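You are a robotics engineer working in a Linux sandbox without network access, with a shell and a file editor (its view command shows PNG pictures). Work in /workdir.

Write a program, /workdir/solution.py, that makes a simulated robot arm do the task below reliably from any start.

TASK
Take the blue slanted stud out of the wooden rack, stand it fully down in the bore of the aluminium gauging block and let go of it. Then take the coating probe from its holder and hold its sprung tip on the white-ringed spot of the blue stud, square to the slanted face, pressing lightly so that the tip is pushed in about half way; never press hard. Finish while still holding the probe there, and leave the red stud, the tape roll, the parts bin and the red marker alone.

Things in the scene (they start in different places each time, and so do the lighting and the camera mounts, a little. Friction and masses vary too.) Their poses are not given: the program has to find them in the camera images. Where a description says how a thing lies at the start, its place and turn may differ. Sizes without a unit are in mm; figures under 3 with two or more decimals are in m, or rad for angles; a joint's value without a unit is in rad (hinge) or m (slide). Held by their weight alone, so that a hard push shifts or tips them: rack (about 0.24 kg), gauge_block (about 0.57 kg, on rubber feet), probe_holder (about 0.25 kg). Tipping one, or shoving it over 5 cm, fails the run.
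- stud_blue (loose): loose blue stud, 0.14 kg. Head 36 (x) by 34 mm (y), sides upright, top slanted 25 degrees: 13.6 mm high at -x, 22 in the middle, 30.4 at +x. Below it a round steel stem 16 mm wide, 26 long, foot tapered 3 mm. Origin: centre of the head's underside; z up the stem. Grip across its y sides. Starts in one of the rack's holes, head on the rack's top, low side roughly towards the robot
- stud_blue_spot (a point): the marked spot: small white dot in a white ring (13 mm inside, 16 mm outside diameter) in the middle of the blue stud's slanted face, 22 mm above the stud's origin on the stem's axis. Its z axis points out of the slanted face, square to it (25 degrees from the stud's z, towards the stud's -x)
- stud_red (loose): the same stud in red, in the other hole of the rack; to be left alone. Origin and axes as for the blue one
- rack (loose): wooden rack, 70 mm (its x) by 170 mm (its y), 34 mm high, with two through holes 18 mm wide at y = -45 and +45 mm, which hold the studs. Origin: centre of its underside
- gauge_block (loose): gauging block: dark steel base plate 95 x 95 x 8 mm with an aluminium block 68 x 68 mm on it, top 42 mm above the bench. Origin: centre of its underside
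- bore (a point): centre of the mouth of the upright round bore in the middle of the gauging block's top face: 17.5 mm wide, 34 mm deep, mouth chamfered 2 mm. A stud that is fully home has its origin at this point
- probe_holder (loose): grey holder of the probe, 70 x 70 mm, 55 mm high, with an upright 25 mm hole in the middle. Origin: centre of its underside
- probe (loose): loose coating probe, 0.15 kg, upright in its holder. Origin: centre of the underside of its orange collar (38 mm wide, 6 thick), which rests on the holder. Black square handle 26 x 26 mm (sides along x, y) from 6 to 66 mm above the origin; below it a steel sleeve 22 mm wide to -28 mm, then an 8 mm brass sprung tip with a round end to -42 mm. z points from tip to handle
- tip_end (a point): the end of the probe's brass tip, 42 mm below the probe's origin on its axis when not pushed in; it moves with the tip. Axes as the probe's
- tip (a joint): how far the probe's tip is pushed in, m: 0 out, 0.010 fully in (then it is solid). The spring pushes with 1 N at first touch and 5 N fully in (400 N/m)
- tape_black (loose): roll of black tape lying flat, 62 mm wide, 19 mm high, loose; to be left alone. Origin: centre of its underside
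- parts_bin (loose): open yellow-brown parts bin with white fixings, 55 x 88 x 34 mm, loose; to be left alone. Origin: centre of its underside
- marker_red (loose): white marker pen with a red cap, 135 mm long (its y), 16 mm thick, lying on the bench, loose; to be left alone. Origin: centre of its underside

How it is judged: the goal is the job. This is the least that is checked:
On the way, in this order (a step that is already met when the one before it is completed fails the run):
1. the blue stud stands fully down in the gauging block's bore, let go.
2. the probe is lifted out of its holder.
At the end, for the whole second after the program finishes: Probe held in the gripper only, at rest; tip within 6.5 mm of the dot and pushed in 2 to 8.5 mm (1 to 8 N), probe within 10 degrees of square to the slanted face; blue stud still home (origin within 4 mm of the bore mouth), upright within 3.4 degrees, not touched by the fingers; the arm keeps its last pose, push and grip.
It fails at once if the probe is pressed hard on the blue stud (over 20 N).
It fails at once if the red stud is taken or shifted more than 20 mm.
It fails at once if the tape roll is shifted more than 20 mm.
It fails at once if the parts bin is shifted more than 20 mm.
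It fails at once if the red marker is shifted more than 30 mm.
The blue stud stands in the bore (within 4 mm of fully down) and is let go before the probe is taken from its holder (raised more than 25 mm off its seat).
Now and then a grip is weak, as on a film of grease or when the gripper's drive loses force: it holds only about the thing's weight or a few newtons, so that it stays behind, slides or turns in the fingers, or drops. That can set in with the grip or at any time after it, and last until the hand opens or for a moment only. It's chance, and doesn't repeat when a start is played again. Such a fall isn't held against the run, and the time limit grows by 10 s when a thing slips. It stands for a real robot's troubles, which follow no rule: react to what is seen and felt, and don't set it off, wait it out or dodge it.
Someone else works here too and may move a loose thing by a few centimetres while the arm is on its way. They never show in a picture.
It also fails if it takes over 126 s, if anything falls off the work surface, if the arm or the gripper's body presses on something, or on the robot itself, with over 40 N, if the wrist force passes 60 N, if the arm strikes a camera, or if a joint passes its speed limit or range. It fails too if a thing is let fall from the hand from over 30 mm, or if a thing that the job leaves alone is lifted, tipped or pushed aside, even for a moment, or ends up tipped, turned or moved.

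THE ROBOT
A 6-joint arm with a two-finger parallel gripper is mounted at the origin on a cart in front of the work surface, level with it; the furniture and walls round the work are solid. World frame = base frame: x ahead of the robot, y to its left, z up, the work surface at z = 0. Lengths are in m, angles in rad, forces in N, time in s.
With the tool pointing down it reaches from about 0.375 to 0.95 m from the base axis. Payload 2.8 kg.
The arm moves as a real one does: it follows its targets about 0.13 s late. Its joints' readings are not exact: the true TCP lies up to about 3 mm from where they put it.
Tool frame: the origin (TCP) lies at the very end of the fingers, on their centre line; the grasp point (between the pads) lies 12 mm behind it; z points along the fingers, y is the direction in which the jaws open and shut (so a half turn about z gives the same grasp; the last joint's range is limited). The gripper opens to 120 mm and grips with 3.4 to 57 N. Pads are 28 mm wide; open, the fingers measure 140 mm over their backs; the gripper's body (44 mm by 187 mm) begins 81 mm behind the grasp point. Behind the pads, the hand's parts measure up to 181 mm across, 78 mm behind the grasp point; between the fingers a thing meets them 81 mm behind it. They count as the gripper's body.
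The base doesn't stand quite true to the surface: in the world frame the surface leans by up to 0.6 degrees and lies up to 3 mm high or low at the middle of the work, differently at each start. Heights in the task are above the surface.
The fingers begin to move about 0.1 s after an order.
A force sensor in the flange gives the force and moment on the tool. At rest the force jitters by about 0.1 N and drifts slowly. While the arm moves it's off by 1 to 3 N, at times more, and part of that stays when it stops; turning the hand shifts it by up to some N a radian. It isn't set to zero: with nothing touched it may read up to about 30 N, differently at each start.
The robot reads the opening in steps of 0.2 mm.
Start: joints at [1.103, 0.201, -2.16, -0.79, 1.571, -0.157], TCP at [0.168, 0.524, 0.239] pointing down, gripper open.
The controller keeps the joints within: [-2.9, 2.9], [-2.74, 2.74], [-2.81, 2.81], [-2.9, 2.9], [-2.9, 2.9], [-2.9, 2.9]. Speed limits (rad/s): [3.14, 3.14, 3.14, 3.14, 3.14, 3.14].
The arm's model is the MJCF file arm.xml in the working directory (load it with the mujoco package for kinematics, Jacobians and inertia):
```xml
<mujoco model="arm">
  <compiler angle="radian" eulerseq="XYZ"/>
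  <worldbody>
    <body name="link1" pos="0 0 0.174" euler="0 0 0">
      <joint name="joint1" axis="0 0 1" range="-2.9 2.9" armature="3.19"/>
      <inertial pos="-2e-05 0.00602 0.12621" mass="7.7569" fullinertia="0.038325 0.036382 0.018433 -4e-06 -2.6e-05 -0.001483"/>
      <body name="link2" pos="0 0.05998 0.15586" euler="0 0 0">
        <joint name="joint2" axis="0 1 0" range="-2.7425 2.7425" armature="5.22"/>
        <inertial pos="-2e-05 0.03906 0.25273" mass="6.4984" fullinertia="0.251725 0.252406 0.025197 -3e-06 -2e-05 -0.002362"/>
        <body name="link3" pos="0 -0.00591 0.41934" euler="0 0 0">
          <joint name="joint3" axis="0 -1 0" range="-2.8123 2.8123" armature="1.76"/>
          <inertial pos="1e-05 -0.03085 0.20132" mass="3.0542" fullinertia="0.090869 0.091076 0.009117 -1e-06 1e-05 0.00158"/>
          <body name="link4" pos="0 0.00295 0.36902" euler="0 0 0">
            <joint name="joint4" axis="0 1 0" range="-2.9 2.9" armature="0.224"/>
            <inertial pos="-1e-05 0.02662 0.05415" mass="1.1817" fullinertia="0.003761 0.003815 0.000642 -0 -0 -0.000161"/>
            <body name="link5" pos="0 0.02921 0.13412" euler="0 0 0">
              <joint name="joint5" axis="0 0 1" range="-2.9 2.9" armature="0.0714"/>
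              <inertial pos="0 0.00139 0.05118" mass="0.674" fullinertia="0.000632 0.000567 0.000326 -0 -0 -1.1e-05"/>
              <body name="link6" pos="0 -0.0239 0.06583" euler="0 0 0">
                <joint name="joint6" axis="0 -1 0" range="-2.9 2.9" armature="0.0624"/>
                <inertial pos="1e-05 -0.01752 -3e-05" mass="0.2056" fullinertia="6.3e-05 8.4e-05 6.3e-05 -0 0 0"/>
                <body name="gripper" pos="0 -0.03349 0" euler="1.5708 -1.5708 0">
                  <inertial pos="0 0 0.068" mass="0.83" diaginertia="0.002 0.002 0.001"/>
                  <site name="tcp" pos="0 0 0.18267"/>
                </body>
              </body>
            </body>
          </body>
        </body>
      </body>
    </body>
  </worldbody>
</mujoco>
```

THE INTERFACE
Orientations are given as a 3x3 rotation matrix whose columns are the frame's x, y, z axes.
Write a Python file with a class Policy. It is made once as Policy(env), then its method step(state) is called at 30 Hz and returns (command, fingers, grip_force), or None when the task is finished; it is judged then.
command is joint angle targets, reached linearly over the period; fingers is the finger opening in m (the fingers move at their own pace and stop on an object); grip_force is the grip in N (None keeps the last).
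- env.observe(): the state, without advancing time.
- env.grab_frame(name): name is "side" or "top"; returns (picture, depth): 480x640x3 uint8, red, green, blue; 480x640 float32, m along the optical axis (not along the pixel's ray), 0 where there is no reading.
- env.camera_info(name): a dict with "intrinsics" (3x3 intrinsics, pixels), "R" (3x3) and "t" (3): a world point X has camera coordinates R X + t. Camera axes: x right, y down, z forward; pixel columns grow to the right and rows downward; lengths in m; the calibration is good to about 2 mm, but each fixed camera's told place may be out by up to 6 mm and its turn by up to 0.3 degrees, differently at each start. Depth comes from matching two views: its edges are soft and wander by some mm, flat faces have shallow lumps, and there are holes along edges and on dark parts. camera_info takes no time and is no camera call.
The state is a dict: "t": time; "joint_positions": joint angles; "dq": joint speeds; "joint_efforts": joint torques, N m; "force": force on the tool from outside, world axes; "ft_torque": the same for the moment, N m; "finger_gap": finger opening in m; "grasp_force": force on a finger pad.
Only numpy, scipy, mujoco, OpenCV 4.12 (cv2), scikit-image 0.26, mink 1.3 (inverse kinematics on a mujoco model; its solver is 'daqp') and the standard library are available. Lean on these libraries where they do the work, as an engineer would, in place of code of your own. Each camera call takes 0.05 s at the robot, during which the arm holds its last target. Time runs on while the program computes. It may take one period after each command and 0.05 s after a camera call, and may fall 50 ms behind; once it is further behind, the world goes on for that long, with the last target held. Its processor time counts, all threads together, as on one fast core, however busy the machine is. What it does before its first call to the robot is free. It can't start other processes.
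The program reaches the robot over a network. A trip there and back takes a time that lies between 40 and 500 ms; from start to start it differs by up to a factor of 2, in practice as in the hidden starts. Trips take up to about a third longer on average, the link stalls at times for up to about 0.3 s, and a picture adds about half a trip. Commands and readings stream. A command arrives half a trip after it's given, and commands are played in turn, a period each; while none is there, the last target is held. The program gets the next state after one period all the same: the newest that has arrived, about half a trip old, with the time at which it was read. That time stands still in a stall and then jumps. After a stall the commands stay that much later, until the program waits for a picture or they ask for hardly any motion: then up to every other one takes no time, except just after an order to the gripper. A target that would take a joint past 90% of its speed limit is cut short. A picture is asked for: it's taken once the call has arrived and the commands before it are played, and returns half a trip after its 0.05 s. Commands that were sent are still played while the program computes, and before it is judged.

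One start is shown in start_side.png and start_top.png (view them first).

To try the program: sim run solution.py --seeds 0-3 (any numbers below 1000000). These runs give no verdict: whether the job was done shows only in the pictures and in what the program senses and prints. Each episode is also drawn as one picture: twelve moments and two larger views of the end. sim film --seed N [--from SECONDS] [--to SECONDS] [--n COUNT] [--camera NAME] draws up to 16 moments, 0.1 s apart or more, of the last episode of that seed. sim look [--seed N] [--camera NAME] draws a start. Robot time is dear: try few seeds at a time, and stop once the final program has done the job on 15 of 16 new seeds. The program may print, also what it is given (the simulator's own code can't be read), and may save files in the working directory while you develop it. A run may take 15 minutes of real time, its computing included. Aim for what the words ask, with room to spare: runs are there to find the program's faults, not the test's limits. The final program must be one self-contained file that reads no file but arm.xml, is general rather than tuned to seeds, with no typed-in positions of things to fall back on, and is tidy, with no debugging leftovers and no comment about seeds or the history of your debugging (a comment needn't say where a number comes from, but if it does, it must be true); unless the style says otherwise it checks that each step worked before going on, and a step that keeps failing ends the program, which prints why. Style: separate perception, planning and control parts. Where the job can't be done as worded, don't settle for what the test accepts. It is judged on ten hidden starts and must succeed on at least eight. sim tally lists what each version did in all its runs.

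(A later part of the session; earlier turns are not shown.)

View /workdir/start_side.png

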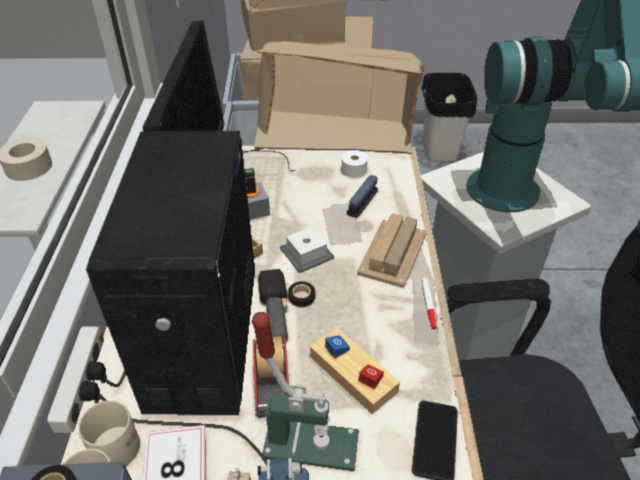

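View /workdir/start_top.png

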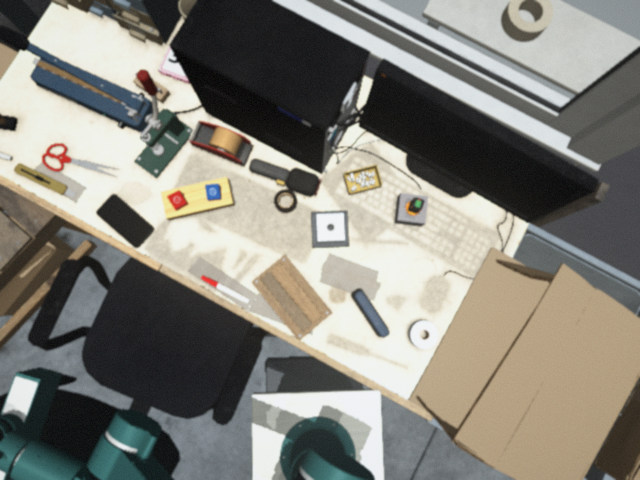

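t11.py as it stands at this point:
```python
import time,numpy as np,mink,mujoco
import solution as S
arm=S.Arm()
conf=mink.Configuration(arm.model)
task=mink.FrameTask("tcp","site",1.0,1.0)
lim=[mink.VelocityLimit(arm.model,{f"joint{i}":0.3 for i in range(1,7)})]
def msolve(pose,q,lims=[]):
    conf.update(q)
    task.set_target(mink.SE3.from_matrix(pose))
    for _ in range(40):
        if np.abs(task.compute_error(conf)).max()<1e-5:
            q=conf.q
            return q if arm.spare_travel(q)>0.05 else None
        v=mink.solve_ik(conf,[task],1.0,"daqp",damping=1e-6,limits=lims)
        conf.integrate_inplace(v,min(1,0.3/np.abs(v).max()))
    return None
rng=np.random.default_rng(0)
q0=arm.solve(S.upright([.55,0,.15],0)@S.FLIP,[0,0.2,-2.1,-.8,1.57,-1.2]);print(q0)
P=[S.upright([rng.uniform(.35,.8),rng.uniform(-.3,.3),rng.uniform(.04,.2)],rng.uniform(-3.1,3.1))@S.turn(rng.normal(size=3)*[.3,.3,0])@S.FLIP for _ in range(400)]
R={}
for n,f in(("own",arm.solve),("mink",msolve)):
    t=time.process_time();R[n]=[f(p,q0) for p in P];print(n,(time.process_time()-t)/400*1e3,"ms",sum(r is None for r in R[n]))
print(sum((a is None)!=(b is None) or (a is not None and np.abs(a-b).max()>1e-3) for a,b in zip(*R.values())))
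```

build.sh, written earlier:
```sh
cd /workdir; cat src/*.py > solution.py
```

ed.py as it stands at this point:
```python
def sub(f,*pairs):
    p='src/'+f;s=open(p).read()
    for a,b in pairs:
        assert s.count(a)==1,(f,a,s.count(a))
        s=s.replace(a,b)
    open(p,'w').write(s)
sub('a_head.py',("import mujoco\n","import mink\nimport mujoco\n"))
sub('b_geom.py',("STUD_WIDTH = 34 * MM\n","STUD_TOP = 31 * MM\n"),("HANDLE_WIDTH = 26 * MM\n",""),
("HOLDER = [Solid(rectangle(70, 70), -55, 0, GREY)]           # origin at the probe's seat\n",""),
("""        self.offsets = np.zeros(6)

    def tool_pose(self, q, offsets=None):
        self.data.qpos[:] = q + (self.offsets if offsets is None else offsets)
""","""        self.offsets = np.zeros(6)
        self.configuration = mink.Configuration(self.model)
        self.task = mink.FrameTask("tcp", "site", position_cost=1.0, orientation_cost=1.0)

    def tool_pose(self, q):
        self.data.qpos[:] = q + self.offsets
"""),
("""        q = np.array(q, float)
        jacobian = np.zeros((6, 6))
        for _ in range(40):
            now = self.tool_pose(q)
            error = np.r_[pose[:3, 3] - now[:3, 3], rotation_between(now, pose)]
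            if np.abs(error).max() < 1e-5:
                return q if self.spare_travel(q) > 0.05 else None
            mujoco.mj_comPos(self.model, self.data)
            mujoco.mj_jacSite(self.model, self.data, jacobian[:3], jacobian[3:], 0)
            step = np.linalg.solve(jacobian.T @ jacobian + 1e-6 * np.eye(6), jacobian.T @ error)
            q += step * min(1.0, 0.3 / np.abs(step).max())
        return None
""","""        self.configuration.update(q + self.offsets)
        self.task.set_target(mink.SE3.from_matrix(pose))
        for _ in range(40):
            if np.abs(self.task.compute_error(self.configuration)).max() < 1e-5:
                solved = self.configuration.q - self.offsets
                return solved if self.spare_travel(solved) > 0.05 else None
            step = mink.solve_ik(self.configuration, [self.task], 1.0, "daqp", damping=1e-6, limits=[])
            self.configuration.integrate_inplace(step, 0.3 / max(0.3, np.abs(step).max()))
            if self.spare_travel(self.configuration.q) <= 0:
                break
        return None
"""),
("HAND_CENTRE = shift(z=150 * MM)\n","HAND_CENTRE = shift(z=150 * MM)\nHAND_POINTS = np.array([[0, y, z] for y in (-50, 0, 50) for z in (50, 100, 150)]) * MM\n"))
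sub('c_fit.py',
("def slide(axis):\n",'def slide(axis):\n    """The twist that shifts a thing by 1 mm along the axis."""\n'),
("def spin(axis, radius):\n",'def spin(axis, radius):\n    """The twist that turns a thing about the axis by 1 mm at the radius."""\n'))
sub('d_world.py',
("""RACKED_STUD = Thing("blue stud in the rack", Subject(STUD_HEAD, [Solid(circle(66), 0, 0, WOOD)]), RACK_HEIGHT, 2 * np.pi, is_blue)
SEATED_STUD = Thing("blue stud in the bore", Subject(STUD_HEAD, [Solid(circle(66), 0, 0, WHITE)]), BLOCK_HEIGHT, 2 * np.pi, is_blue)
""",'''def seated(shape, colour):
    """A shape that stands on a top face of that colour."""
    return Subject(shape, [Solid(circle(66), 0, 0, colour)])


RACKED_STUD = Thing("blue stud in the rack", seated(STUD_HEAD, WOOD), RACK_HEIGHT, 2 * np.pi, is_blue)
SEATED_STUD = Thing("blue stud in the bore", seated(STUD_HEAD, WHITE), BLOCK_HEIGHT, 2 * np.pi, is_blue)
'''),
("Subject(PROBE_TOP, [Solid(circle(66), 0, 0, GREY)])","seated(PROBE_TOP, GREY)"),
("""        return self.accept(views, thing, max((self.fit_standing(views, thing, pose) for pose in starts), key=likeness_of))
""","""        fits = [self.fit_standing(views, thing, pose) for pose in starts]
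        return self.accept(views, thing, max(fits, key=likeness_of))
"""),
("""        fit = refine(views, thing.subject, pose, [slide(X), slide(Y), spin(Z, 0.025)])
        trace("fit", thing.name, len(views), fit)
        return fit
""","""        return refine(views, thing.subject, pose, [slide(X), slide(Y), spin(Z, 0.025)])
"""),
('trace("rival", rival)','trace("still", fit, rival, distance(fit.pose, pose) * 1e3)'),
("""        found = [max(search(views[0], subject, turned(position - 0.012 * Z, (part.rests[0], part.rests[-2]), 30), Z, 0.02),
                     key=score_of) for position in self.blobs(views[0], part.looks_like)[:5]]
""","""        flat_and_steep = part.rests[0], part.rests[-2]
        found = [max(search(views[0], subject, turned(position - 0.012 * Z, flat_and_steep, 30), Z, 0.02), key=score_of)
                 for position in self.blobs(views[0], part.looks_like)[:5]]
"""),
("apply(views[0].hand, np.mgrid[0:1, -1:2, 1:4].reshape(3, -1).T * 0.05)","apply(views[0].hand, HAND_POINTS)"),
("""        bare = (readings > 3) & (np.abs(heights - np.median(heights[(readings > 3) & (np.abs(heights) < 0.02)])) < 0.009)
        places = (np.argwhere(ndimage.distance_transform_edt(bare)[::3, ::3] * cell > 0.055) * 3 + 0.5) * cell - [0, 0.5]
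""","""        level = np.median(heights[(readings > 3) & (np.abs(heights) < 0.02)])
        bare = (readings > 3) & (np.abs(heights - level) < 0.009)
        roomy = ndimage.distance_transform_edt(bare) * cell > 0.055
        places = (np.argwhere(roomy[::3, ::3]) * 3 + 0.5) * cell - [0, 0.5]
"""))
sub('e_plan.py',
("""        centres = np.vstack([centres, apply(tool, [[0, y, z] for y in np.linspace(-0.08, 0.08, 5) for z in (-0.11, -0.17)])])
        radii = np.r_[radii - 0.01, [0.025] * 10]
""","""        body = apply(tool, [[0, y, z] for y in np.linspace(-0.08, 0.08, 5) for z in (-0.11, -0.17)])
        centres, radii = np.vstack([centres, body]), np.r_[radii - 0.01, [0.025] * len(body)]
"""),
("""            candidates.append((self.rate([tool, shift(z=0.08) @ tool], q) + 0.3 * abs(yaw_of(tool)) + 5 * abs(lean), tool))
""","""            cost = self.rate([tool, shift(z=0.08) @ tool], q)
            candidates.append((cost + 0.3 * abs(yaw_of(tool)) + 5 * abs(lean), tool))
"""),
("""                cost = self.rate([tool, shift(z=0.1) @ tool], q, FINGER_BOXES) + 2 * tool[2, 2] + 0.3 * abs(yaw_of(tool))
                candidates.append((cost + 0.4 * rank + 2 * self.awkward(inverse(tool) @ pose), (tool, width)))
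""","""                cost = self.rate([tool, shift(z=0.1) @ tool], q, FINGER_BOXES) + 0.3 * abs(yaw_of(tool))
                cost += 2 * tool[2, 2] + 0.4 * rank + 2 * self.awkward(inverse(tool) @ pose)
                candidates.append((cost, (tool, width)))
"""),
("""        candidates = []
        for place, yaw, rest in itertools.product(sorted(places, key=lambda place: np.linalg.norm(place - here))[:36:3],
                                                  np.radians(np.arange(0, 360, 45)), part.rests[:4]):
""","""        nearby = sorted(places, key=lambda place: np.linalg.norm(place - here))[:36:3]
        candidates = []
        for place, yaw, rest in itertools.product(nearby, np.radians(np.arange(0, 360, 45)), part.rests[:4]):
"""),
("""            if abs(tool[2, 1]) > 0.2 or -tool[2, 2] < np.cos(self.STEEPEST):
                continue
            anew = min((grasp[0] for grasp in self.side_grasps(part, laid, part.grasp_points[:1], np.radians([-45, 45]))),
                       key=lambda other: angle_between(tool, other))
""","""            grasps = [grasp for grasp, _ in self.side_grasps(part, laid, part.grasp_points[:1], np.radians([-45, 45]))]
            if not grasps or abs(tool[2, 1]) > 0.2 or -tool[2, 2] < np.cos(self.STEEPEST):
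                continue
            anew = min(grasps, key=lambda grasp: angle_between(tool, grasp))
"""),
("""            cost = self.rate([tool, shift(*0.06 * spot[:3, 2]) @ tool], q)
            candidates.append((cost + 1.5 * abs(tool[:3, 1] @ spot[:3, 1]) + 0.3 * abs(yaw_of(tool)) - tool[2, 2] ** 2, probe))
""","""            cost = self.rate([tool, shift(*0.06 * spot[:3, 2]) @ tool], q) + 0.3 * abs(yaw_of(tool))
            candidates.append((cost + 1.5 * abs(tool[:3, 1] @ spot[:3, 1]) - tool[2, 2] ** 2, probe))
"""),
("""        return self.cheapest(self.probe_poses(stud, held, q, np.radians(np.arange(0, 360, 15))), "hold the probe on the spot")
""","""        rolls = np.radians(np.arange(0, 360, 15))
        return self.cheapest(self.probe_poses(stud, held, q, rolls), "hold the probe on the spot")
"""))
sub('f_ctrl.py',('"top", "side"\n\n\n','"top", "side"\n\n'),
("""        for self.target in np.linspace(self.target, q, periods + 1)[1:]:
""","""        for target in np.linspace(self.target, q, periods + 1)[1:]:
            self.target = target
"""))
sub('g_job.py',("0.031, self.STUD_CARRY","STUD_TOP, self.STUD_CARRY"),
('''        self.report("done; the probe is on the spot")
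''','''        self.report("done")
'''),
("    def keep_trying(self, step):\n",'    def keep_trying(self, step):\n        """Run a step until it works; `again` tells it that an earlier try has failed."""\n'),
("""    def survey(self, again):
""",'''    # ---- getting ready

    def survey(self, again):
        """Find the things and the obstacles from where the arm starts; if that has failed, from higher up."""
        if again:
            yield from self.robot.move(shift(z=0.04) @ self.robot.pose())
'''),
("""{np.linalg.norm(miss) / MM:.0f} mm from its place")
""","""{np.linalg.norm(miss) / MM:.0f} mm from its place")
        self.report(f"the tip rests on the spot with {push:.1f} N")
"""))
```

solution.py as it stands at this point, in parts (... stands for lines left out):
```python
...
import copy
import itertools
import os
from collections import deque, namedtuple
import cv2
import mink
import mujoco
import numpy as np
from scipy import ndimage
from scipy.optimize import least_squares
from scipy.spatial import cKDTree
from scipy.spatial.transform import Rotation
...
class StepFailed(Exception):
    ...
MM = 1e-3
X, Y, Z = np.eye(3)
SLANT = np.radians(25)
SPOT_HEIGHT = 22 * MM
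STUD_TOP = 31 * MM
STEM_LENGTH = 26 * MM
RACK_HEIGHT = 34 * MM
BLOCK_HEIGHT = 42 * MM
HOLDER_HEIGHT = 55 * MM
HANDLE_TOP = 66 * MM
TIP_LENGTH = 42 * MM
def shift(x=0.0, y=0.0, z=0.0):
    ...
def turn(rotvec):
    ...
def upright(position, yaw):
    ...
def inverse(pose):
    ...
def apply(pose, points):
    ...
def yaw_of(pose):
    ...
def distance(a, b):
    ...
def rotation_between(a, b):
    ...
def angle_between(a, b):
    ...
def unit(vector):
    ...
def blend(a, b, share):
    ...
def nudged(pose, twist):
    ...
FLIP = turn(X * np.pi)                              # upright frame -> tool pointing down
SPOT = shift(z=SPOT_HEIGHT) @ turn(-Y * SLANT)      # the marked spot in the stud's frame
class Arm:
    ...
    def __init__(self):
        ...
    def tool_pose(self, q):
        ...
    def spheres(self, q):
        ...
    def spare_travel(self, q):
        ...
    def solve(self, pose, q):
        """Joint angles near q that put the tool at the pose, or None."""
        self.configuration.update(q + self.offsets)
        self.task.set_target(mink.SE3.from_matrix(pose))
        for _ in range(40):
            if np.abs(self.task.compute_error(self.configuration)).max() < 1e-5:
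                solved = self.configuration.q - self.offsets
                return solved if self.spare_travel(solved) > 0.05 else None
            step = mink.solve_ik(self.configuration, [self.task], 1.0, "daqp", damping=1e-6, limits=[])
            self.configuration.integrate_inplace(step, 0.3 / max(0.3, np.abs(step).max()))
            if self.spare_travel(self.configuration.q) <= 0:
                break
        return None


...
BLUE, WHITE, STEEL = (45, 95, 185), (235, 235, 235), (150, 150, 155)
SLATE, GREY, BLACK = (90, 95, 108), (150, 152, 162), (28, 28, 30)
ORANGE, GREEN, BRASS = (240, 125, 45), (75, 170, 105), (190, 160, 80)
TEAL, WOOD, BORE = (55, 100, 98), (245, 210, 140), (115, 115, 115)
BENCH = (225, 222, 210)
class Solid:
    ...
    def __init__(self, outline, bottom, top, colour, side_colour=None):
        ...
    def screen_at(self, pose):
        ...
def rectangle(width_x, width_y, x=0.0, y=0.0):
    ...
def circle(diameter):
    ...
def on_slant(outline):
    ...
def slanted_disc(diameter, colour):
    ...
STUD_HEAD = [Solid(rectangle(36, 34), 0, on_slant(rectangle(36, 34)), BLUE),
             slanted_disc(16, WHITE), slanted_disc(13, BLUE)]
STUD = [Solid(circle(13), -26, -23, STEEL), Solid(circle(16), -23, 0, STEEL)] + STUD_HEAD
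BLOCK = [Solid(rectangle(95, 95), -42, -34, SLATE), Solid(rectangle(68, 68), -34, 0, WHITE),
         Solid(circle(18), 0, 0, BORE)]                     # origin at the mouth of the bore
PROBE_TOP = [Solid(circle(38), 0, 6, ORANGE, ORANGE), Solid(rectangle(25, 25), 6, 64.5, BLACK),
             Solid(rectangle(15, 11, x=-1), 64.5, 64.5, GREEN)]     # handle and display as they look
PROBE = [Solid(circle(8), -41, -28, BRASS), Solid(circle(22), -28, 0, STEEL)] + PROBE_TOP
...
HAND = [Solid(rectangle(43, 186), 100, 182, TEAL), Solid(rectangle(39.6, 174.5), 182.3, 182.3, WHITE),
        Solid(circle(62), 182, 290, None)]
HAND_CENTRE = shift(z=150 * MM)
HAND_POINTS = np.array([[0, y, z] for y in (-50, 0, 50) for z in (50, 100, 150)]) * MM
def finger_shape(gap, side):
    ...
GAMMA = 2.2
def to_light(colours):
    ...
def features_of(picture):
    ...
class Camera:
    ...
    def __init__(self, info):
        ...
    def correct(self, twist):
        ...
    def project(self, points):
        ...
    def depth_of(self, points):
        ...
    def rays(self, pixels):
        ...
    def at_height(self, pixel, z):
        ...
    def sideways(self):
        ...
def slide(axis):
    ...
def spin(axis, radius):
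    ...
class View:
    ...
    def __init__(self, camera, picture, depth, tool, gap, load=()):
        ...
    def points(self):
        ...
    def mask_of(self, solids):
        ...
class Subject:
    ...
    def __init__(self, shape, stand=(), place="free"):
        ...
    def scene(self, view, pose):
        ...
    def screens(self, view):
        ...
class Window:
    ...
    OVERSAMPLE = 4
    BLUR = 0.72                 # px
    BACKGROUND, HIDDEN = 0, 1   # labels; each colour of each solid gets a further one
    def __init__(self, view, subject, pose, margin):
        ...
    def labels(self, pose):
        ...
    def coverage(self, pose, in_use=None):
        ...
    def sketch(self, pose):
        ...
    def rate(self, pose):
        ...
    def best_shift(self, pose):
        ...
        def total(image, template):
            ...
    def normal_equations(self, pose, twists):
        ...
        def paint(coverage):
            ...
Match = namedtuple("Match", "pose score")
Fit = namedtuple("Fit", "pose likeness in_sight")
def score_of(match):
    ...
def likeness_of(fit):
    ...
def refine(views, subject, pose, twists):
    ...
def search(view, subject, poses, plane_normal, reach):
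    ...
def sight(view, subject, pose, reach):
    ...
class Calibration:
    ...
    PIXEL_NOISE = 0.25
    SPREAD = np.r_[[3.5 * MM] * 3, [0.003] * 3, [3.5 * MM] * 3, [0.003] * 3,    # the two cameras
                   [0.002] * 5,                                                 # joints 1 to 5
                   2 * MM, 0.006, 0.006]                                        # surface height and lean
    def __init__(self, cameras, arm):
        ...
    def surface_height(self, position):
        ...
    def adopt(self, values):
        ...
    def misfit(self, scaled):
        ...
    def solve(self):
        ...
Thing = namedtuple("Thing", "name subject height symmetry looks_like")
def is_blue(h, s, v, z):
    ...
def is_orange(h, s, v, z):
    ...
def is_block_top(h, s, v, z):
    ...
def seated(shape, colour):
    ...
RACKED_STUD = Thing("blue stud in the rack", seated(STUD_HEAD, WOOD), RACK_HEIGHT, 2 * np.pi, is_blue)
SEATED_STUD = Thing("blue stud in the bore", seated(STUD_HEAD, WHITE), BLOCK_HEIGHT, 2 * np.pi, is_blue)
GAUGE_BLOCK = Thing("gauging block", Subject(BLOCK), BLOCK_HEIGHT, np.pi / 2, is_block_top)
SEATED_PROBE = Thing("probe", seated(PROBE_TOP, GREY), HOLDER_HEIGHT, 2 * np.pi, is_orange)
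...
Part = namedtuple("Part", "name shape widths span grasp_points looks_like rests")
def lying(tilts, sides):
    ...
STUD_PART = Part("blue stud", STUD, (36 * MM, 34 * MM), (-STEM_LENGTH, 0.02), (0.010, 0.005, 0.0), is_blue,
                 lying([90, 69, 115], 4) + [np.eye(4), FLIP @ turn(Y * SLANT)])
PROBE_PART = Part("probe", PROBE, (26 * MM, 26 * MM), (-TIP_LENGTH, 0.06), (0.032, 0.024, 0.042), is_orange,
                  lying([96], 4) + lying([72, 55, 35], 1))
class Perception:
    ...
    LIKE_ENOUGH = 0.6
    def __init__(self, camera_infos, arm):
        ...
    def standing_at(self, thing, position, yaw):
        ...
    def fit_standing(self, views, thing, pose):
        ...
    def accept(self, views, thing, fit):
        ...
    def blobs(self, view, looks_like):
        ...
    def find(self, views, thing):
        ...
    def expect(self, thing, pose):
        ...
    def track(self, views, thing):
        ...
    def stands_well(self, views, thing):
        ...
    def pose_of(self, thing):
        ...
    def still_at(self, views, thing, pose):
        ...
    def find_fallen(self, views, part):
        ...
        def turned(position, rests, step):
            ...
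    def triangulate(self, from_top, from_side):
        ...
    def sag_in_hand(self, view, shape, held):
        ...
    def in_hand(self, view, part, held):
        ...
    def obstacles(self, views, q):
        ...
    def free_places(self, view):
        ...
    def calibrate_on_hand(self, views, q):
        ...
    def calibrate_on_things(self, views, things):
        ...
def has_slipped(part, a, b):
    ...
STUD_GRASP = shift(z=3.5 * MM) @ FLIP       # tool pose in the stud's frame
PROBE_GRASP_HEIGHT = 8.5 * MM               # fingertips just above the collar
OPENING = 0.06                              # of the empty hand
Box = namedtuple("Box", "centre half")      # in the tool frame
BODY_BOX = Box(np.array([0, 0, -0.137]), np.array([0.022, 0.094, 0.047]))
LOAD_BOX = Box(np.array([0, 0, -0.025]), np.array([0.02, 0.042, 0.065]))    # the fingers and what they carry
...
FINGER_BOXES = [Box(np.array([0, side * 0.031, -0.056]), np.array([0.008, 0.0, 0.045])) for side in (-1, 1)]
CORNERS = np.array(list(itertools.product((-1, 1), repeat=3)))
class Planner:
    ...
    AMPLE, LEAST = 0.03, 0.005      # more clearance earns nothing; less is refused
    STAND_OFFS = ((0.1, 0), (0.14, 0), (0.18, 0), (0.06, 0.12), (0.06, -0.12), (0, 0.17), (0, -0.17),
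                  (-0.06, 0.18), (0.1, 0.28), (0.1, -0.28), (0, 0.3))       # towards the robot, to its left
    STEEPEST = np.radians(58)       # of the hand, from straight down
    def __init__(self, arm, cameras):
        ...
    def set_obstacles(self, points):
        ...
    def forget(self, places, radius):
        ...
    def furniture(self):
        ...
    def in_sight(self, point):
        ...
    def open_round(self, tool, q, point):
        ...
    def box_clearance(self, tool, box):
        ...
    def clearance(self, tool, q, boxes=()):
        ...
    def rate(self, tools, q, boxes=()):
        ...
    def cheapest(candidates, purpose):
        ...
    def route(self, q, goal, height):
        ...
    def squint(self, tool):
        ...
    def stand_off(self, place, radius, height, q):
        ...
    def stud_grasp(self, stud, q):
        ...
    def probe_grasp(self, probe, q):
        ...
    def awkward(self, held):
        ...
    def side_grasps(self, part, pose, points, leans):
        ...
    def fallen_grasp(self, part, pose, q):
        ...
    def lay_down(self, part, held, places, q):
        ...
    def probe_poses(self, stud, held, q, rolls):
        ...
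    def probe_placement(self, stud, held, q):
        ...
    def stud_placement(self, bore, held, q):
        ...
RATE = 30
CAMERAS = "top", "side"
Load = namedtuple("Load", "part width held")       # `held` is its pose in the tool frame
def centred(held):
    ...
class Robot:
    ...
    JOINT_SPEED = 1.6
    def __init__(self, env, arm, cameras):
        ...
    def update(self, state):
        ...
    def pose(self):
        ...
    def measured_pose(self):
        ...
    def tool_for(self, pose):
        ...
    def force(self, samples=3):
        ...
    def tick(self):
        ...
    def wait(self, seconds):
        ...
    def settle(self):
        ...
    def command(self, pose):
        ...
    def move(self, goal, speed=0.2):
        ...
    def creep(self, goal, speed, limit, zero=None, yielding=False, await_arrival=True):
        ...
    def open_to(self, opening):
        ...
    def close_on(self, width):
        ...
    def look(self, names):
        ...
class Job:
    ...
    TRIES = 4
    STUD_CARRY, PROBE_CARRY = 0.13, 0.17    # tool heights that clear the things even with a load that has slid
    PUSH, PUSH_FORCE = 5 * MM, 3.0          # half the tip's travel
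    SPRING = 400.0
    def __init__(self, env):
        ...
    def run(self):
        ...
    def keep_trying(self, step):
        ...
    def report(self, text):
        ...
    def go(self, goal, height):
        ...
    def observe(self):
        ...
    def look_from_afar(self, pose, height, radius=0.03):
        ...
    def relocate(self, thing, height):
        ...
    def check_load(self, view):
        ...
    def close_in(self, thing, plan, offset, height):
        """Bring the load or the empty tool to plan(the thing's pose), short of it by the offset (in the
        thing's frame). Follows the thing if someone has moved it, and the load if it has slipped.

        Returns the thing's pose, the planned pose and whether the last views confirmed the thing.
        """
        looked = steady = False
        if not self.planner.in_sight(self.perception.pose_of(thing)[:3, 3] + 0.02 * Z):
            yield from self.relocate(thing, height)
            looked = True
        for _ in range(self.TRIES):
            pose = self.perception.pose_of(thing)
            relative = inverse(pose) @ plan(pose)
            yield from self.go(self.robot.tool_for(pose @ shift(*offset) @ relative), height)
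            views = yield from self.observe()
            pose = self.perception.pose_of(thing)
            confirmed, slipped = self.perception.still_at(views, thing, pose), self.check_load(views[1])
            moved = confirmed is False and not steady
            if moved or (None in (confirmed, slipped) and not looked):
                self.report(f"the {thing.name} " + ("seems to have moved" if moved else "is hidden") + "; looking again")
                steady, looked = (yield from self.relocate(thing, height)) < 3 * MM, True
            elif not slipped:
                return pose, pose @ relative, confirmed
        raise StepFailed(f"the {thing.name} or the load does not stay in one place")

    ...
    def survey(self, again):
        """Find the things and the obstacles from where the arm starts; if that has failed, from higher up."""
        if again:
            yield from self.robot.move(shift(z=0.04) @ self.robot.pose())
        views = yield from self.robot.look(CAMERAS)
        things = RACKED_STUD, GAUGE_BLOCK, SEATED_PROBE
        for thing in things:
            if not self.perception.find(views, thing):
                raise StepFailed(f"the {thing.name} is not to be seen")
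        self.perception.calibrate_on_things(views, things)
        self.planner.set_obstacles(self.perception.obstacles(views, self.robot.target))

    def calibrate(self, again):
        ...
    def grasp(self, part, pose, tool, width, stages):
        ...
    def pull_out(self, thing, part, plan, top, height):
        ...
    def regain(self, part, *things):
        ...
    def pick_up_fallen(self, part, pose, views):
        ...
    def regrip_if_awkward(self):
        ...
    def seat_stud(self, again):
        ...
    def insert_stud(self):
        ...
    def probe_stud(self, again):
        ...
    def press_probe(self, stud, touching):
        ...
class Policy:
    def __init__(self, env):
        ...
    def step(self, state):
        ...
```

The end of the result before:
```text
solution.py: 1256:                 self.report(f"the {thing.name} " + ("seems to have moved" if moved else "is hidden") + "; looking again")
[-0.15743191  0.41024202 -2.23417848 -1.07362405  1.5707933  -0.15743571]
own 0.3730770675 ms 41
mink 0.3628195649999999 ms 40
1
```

```bash
cd /workdir && cat > ed2.py <<'E'
exec(open('ed.py').read().split("sub('a_head")[0])
sub('b_geom.py',("""            if self.spare_travel(self.configuration.q) <= 0:
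                break
""",""))
sub('g_job.py',('''starts; if that has failed, from higher up."""
        if again:
            yield from self.robot.move(shift(z=0.04) @ self.robot.pose())
''','''starts. Every try is the same, with new pictures."""
'''),
("""                self.report(f"the {thing.name} " + ("seems to have moved" if moved else "is hidden") + "; looking again")
""","""                self.report(f"the {thing.name} {'seems to have moved' if moved else 'is hidden'}; looking again")
"""))
E
python ed2.py && sh build.sh && awk 'length>120{print FILENAME": "FNR": "$0}' solution.py; python t11.py; grep -n "trace\|record" solution.py
md5sum solution.py; mkdir -p fin
for s in 100 101 102 103; do sim run solution.py --seeds $s > fin/$s.txt 2>&1 & done; wait; cat fin/10[0-3].txt
```

```text
[-0.15743191  0.41024202 -2.23417848 -1.07362405  1.5707933  -0.15743571]
own 0.3431962825000001 ms 40
mink 0.34450013249999967 ms 40
0
95d7e1a2b35cdaf4ca4a0e0053405e18  solution.py
seed 100: ran (70.48 s, 4.22 s of it while the program computed)
  peaks (forces smoothed over 0.04 s; joint_speed as a share of its limit): {'wrist_N': 20.84, 'joint_speed': 0.47}
  printed:
    69 s: the tip rests on the spot with 3.2 N
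    69 s: done
seed 100 drawn, picture: /workdir/pics/film_55_100.png
1 run
seed 101: ran (71.5 s, 4.33 s of it while the program computed)
  peaks (forces smoothed over 0.04 s; joint_speed as a share of its limit): {'wrist_N': 19.61, 'joint_speed': 0.48}
  printed:
    54 s: the blue stud in the bore is hidden; looking again
    70 s: the tip rests on the spot with 3.0 N
    70 s: done
seed 101 drawn, picture: /workdir/pics/film_53_101.png
1 run
seed 102: ran (71.06 s, 4.62 s of it while the program computed)
  peaks (forces smoothed over 0.04 s; joint_speed as a share of its limit): {'wrist_N': 15.09, 'joint_speed': 0.46}; upsets: ['gauge_block was moved 26 mm at 19.2 s']
  printed:
    23 s: the gauging block seems to have moved; looking again
    70 s: the tip rests on the spot with 2.8 N
    70 s: done
seed 102 drawn, picture: /workdir/pics/film_56_102.png
1 run
seed 103: ran (73.88 s, 4.5 s of it while the program computed)
  peaks (forces smoothed over 0.04 s; joint_speed as a share of its limit): {'wrist_N': 11.03, 'joint_speed': 0.48}; upsets: ['gauge_block was moved 18 mm at 19.2 s']
  printed:
    23 s: the gauging block seems to have moved; looking again
    72 s: the tip rests on the spot with 2.6 N
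    72 s: done
seed 103 drawn, picture: /workdir/pics/film_54_103.png
1 run
```

View /workdir/pics/film_55_100.png

View /workdir/pics/film_53_101.png

View /workdir/pics/film_56_102.png

View /workdir/pics/film_54_103.png

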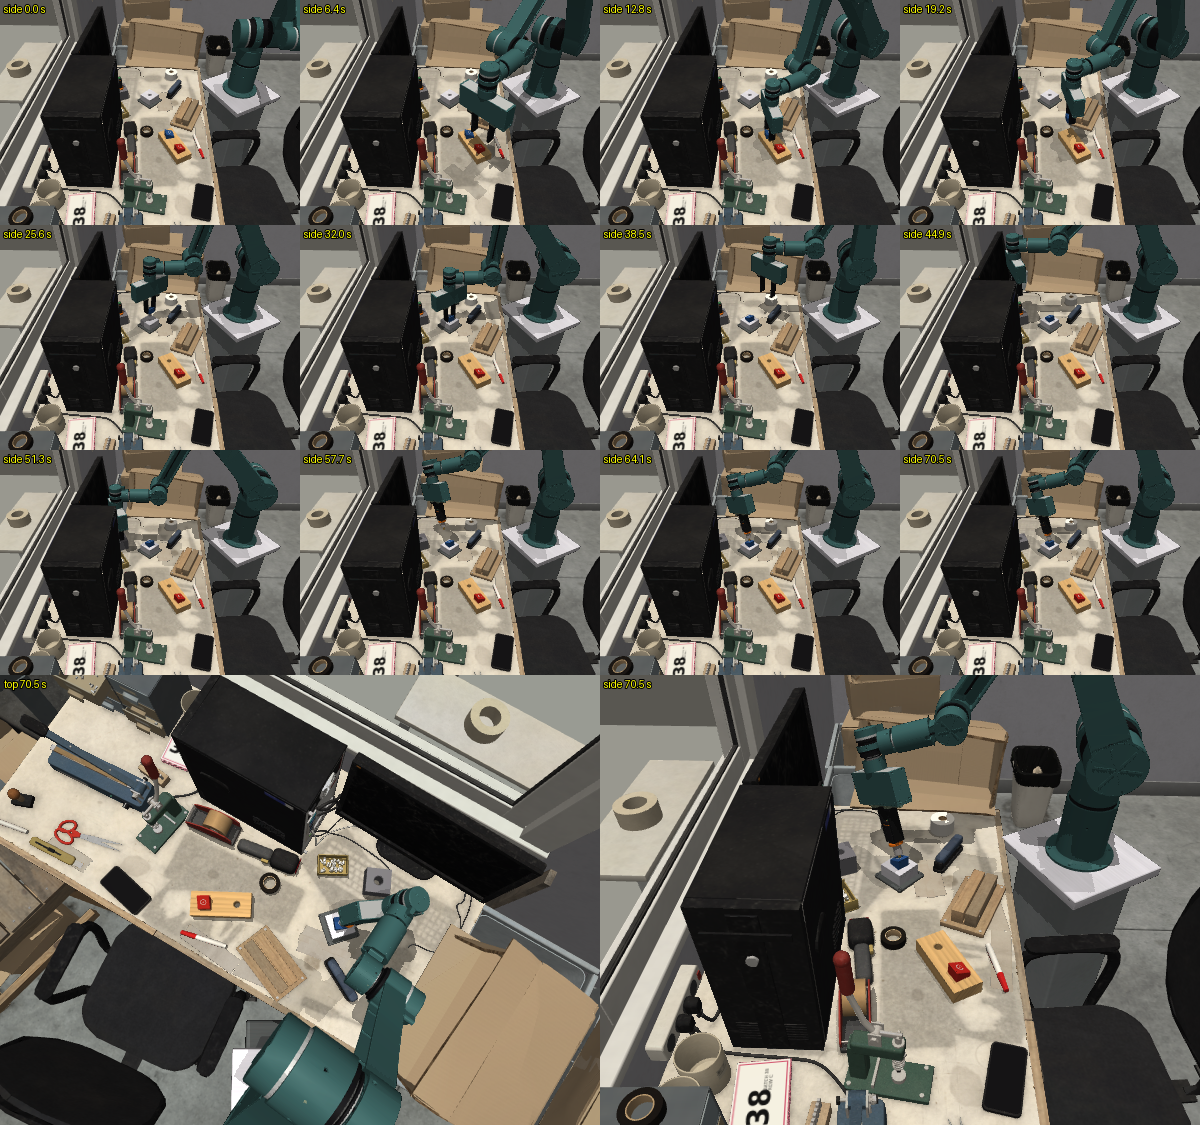

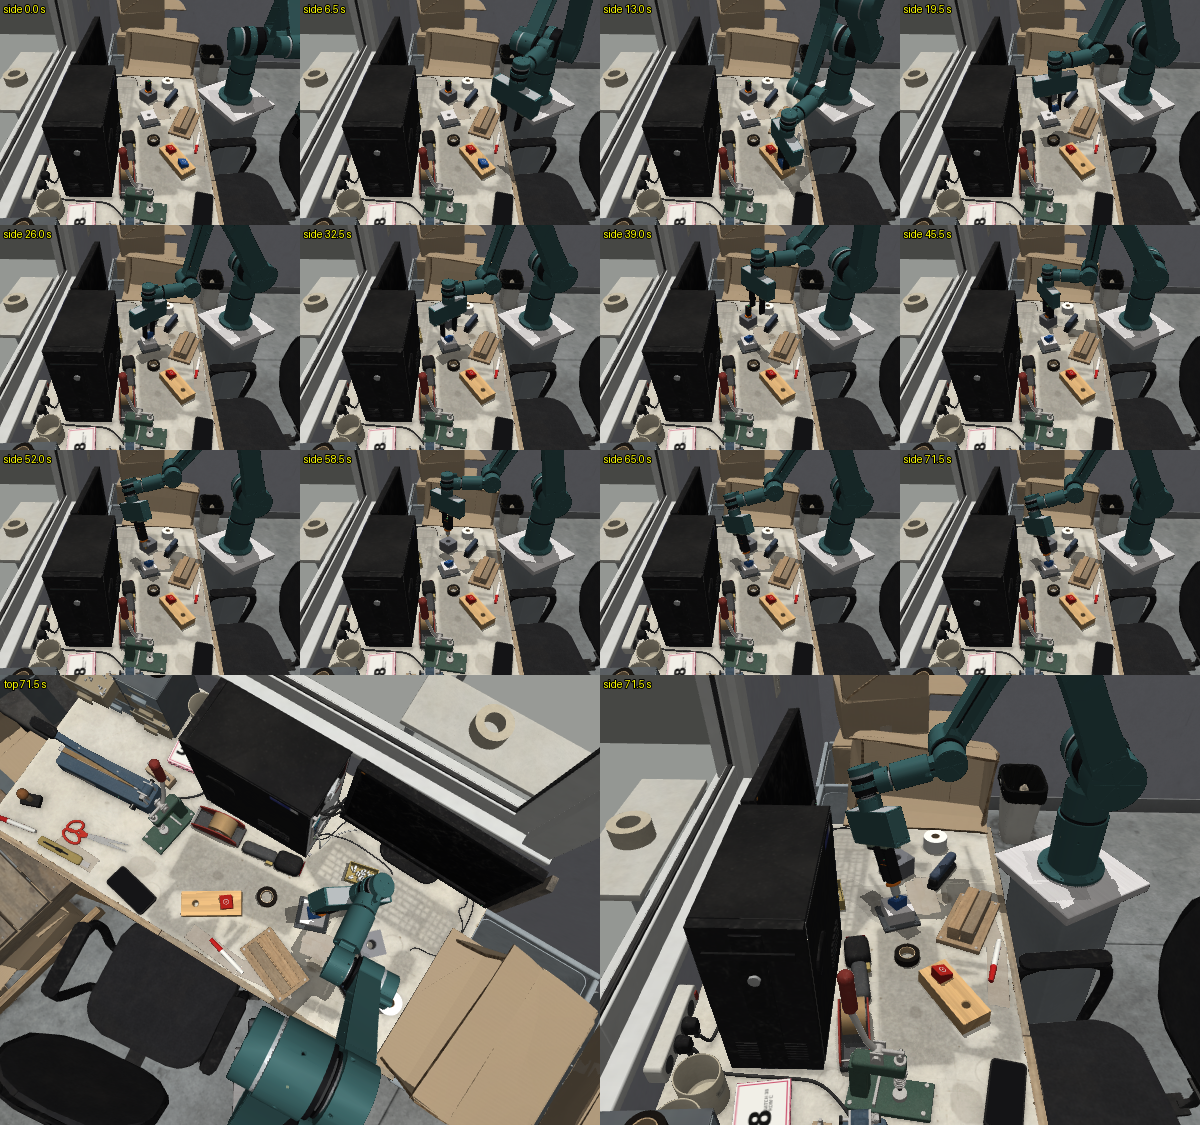

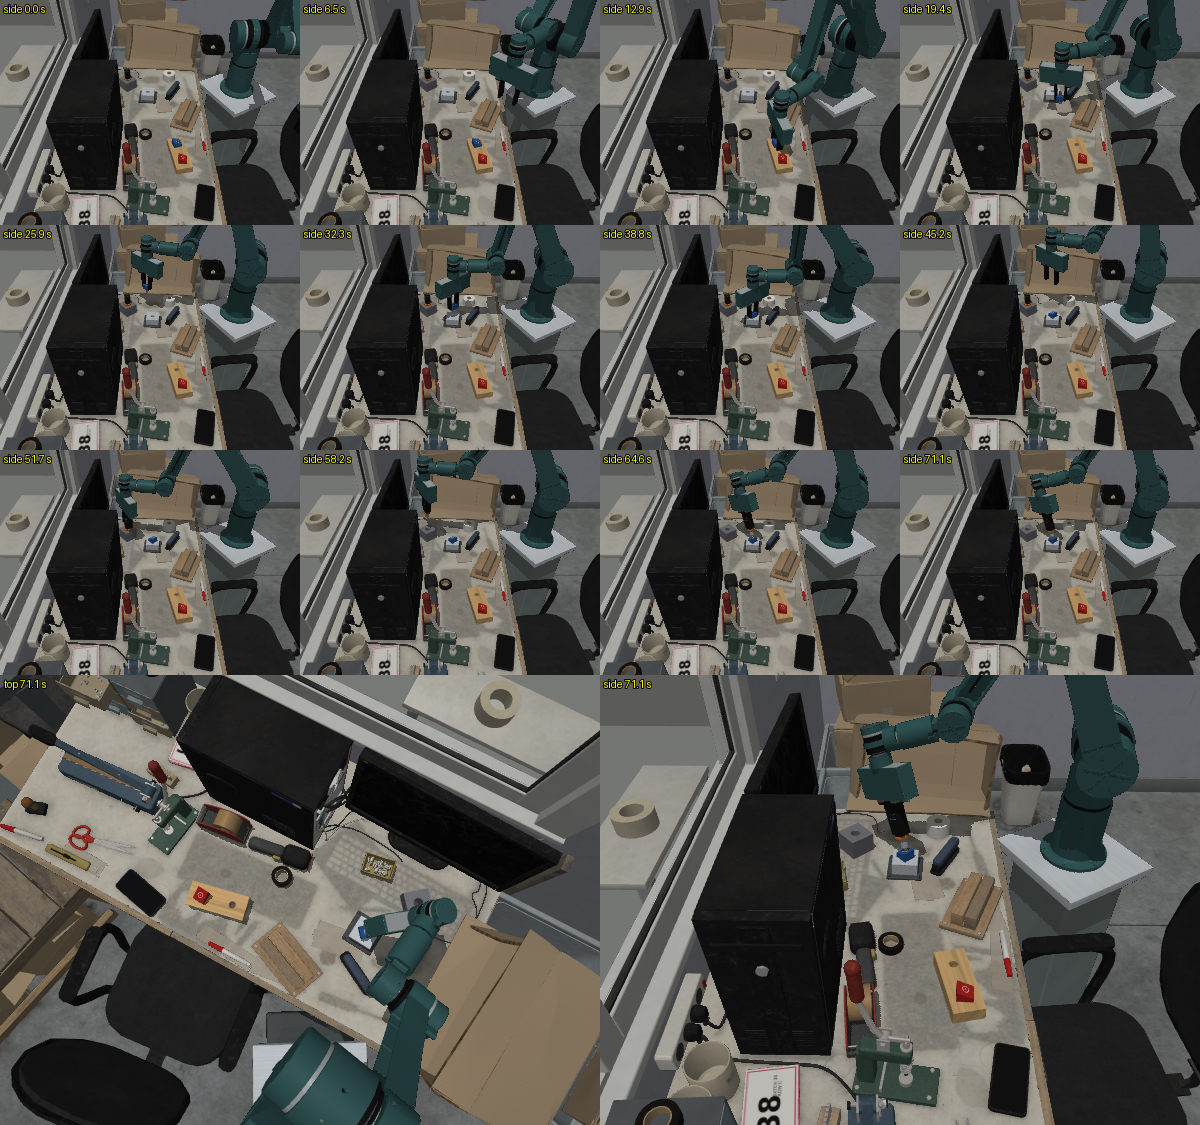

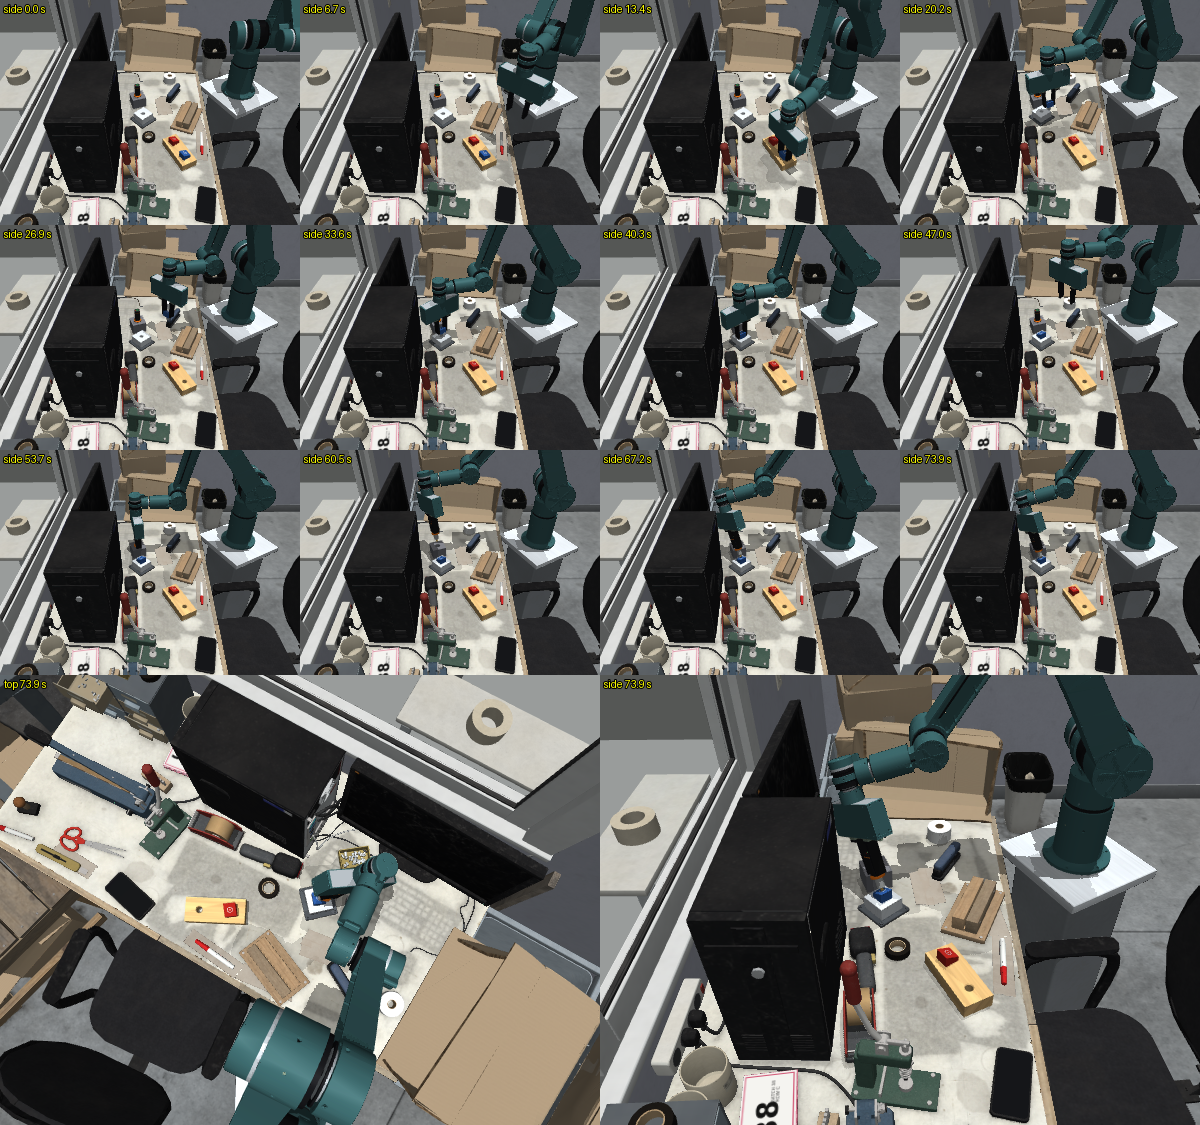

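```bash
cd /workdir; for s in 104 105 106 107; do sim run solution.py --seeds $s > fin/$s.txt 2>&1 & done; wait; cat fin/10[4-7].txt | sed 's/(forces smoothed.*limit)//'
```

```text
seed 104: ran (63.5 s, 3.16 s of it while the program computed)
  peaks : {'wrist_N': 11.27, 'joint_speed': 0.45}
  printed:
    62 s: the tip rests on the spot with 3.1 N
    62 s: done
seed 104 drawn, picture: /workdir/pics/film_58_104.png
1 run
seed 105: ran (85.72 s, 4.89 s of it while the program computed)
  peaks : {'wrist_N': 10.47, 'joint_speed': 0.49}; upsets: ['gauge_block was moved 29 mm at 24.3 s']
  printed:
    28 s: the gauging block seems to have moved; looking again
    84 s: the tip rests on the spot with 3.3 N
    84 s: done
seed 105 drawn, picture: /workdir/pics/film_57_105.png
1 run
seed 106: ran (61.48 s, 3.77 s of it while the program computed)
  peaks : {'wrist_N': 12.04, 'joint_speed': 0.37}
  printed:
    60 s: the tip rests on the spot with 3.0 N
    60 s: done
seed 106 drawn, picture: /workdir/pics/film_59_106.png
1 run
seed 107: ran (59.12 s, 3.27 s of it while the program computed)
  peaks : {'wrist_N': 15.87, 'joint_speed': 0.47}
  printed:
    58 s: the tip rests on the spot with 3.1 N
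    58 s: done
seed 107 drawn, picture: /workdir/pics/film_60_107.png
1 run
```

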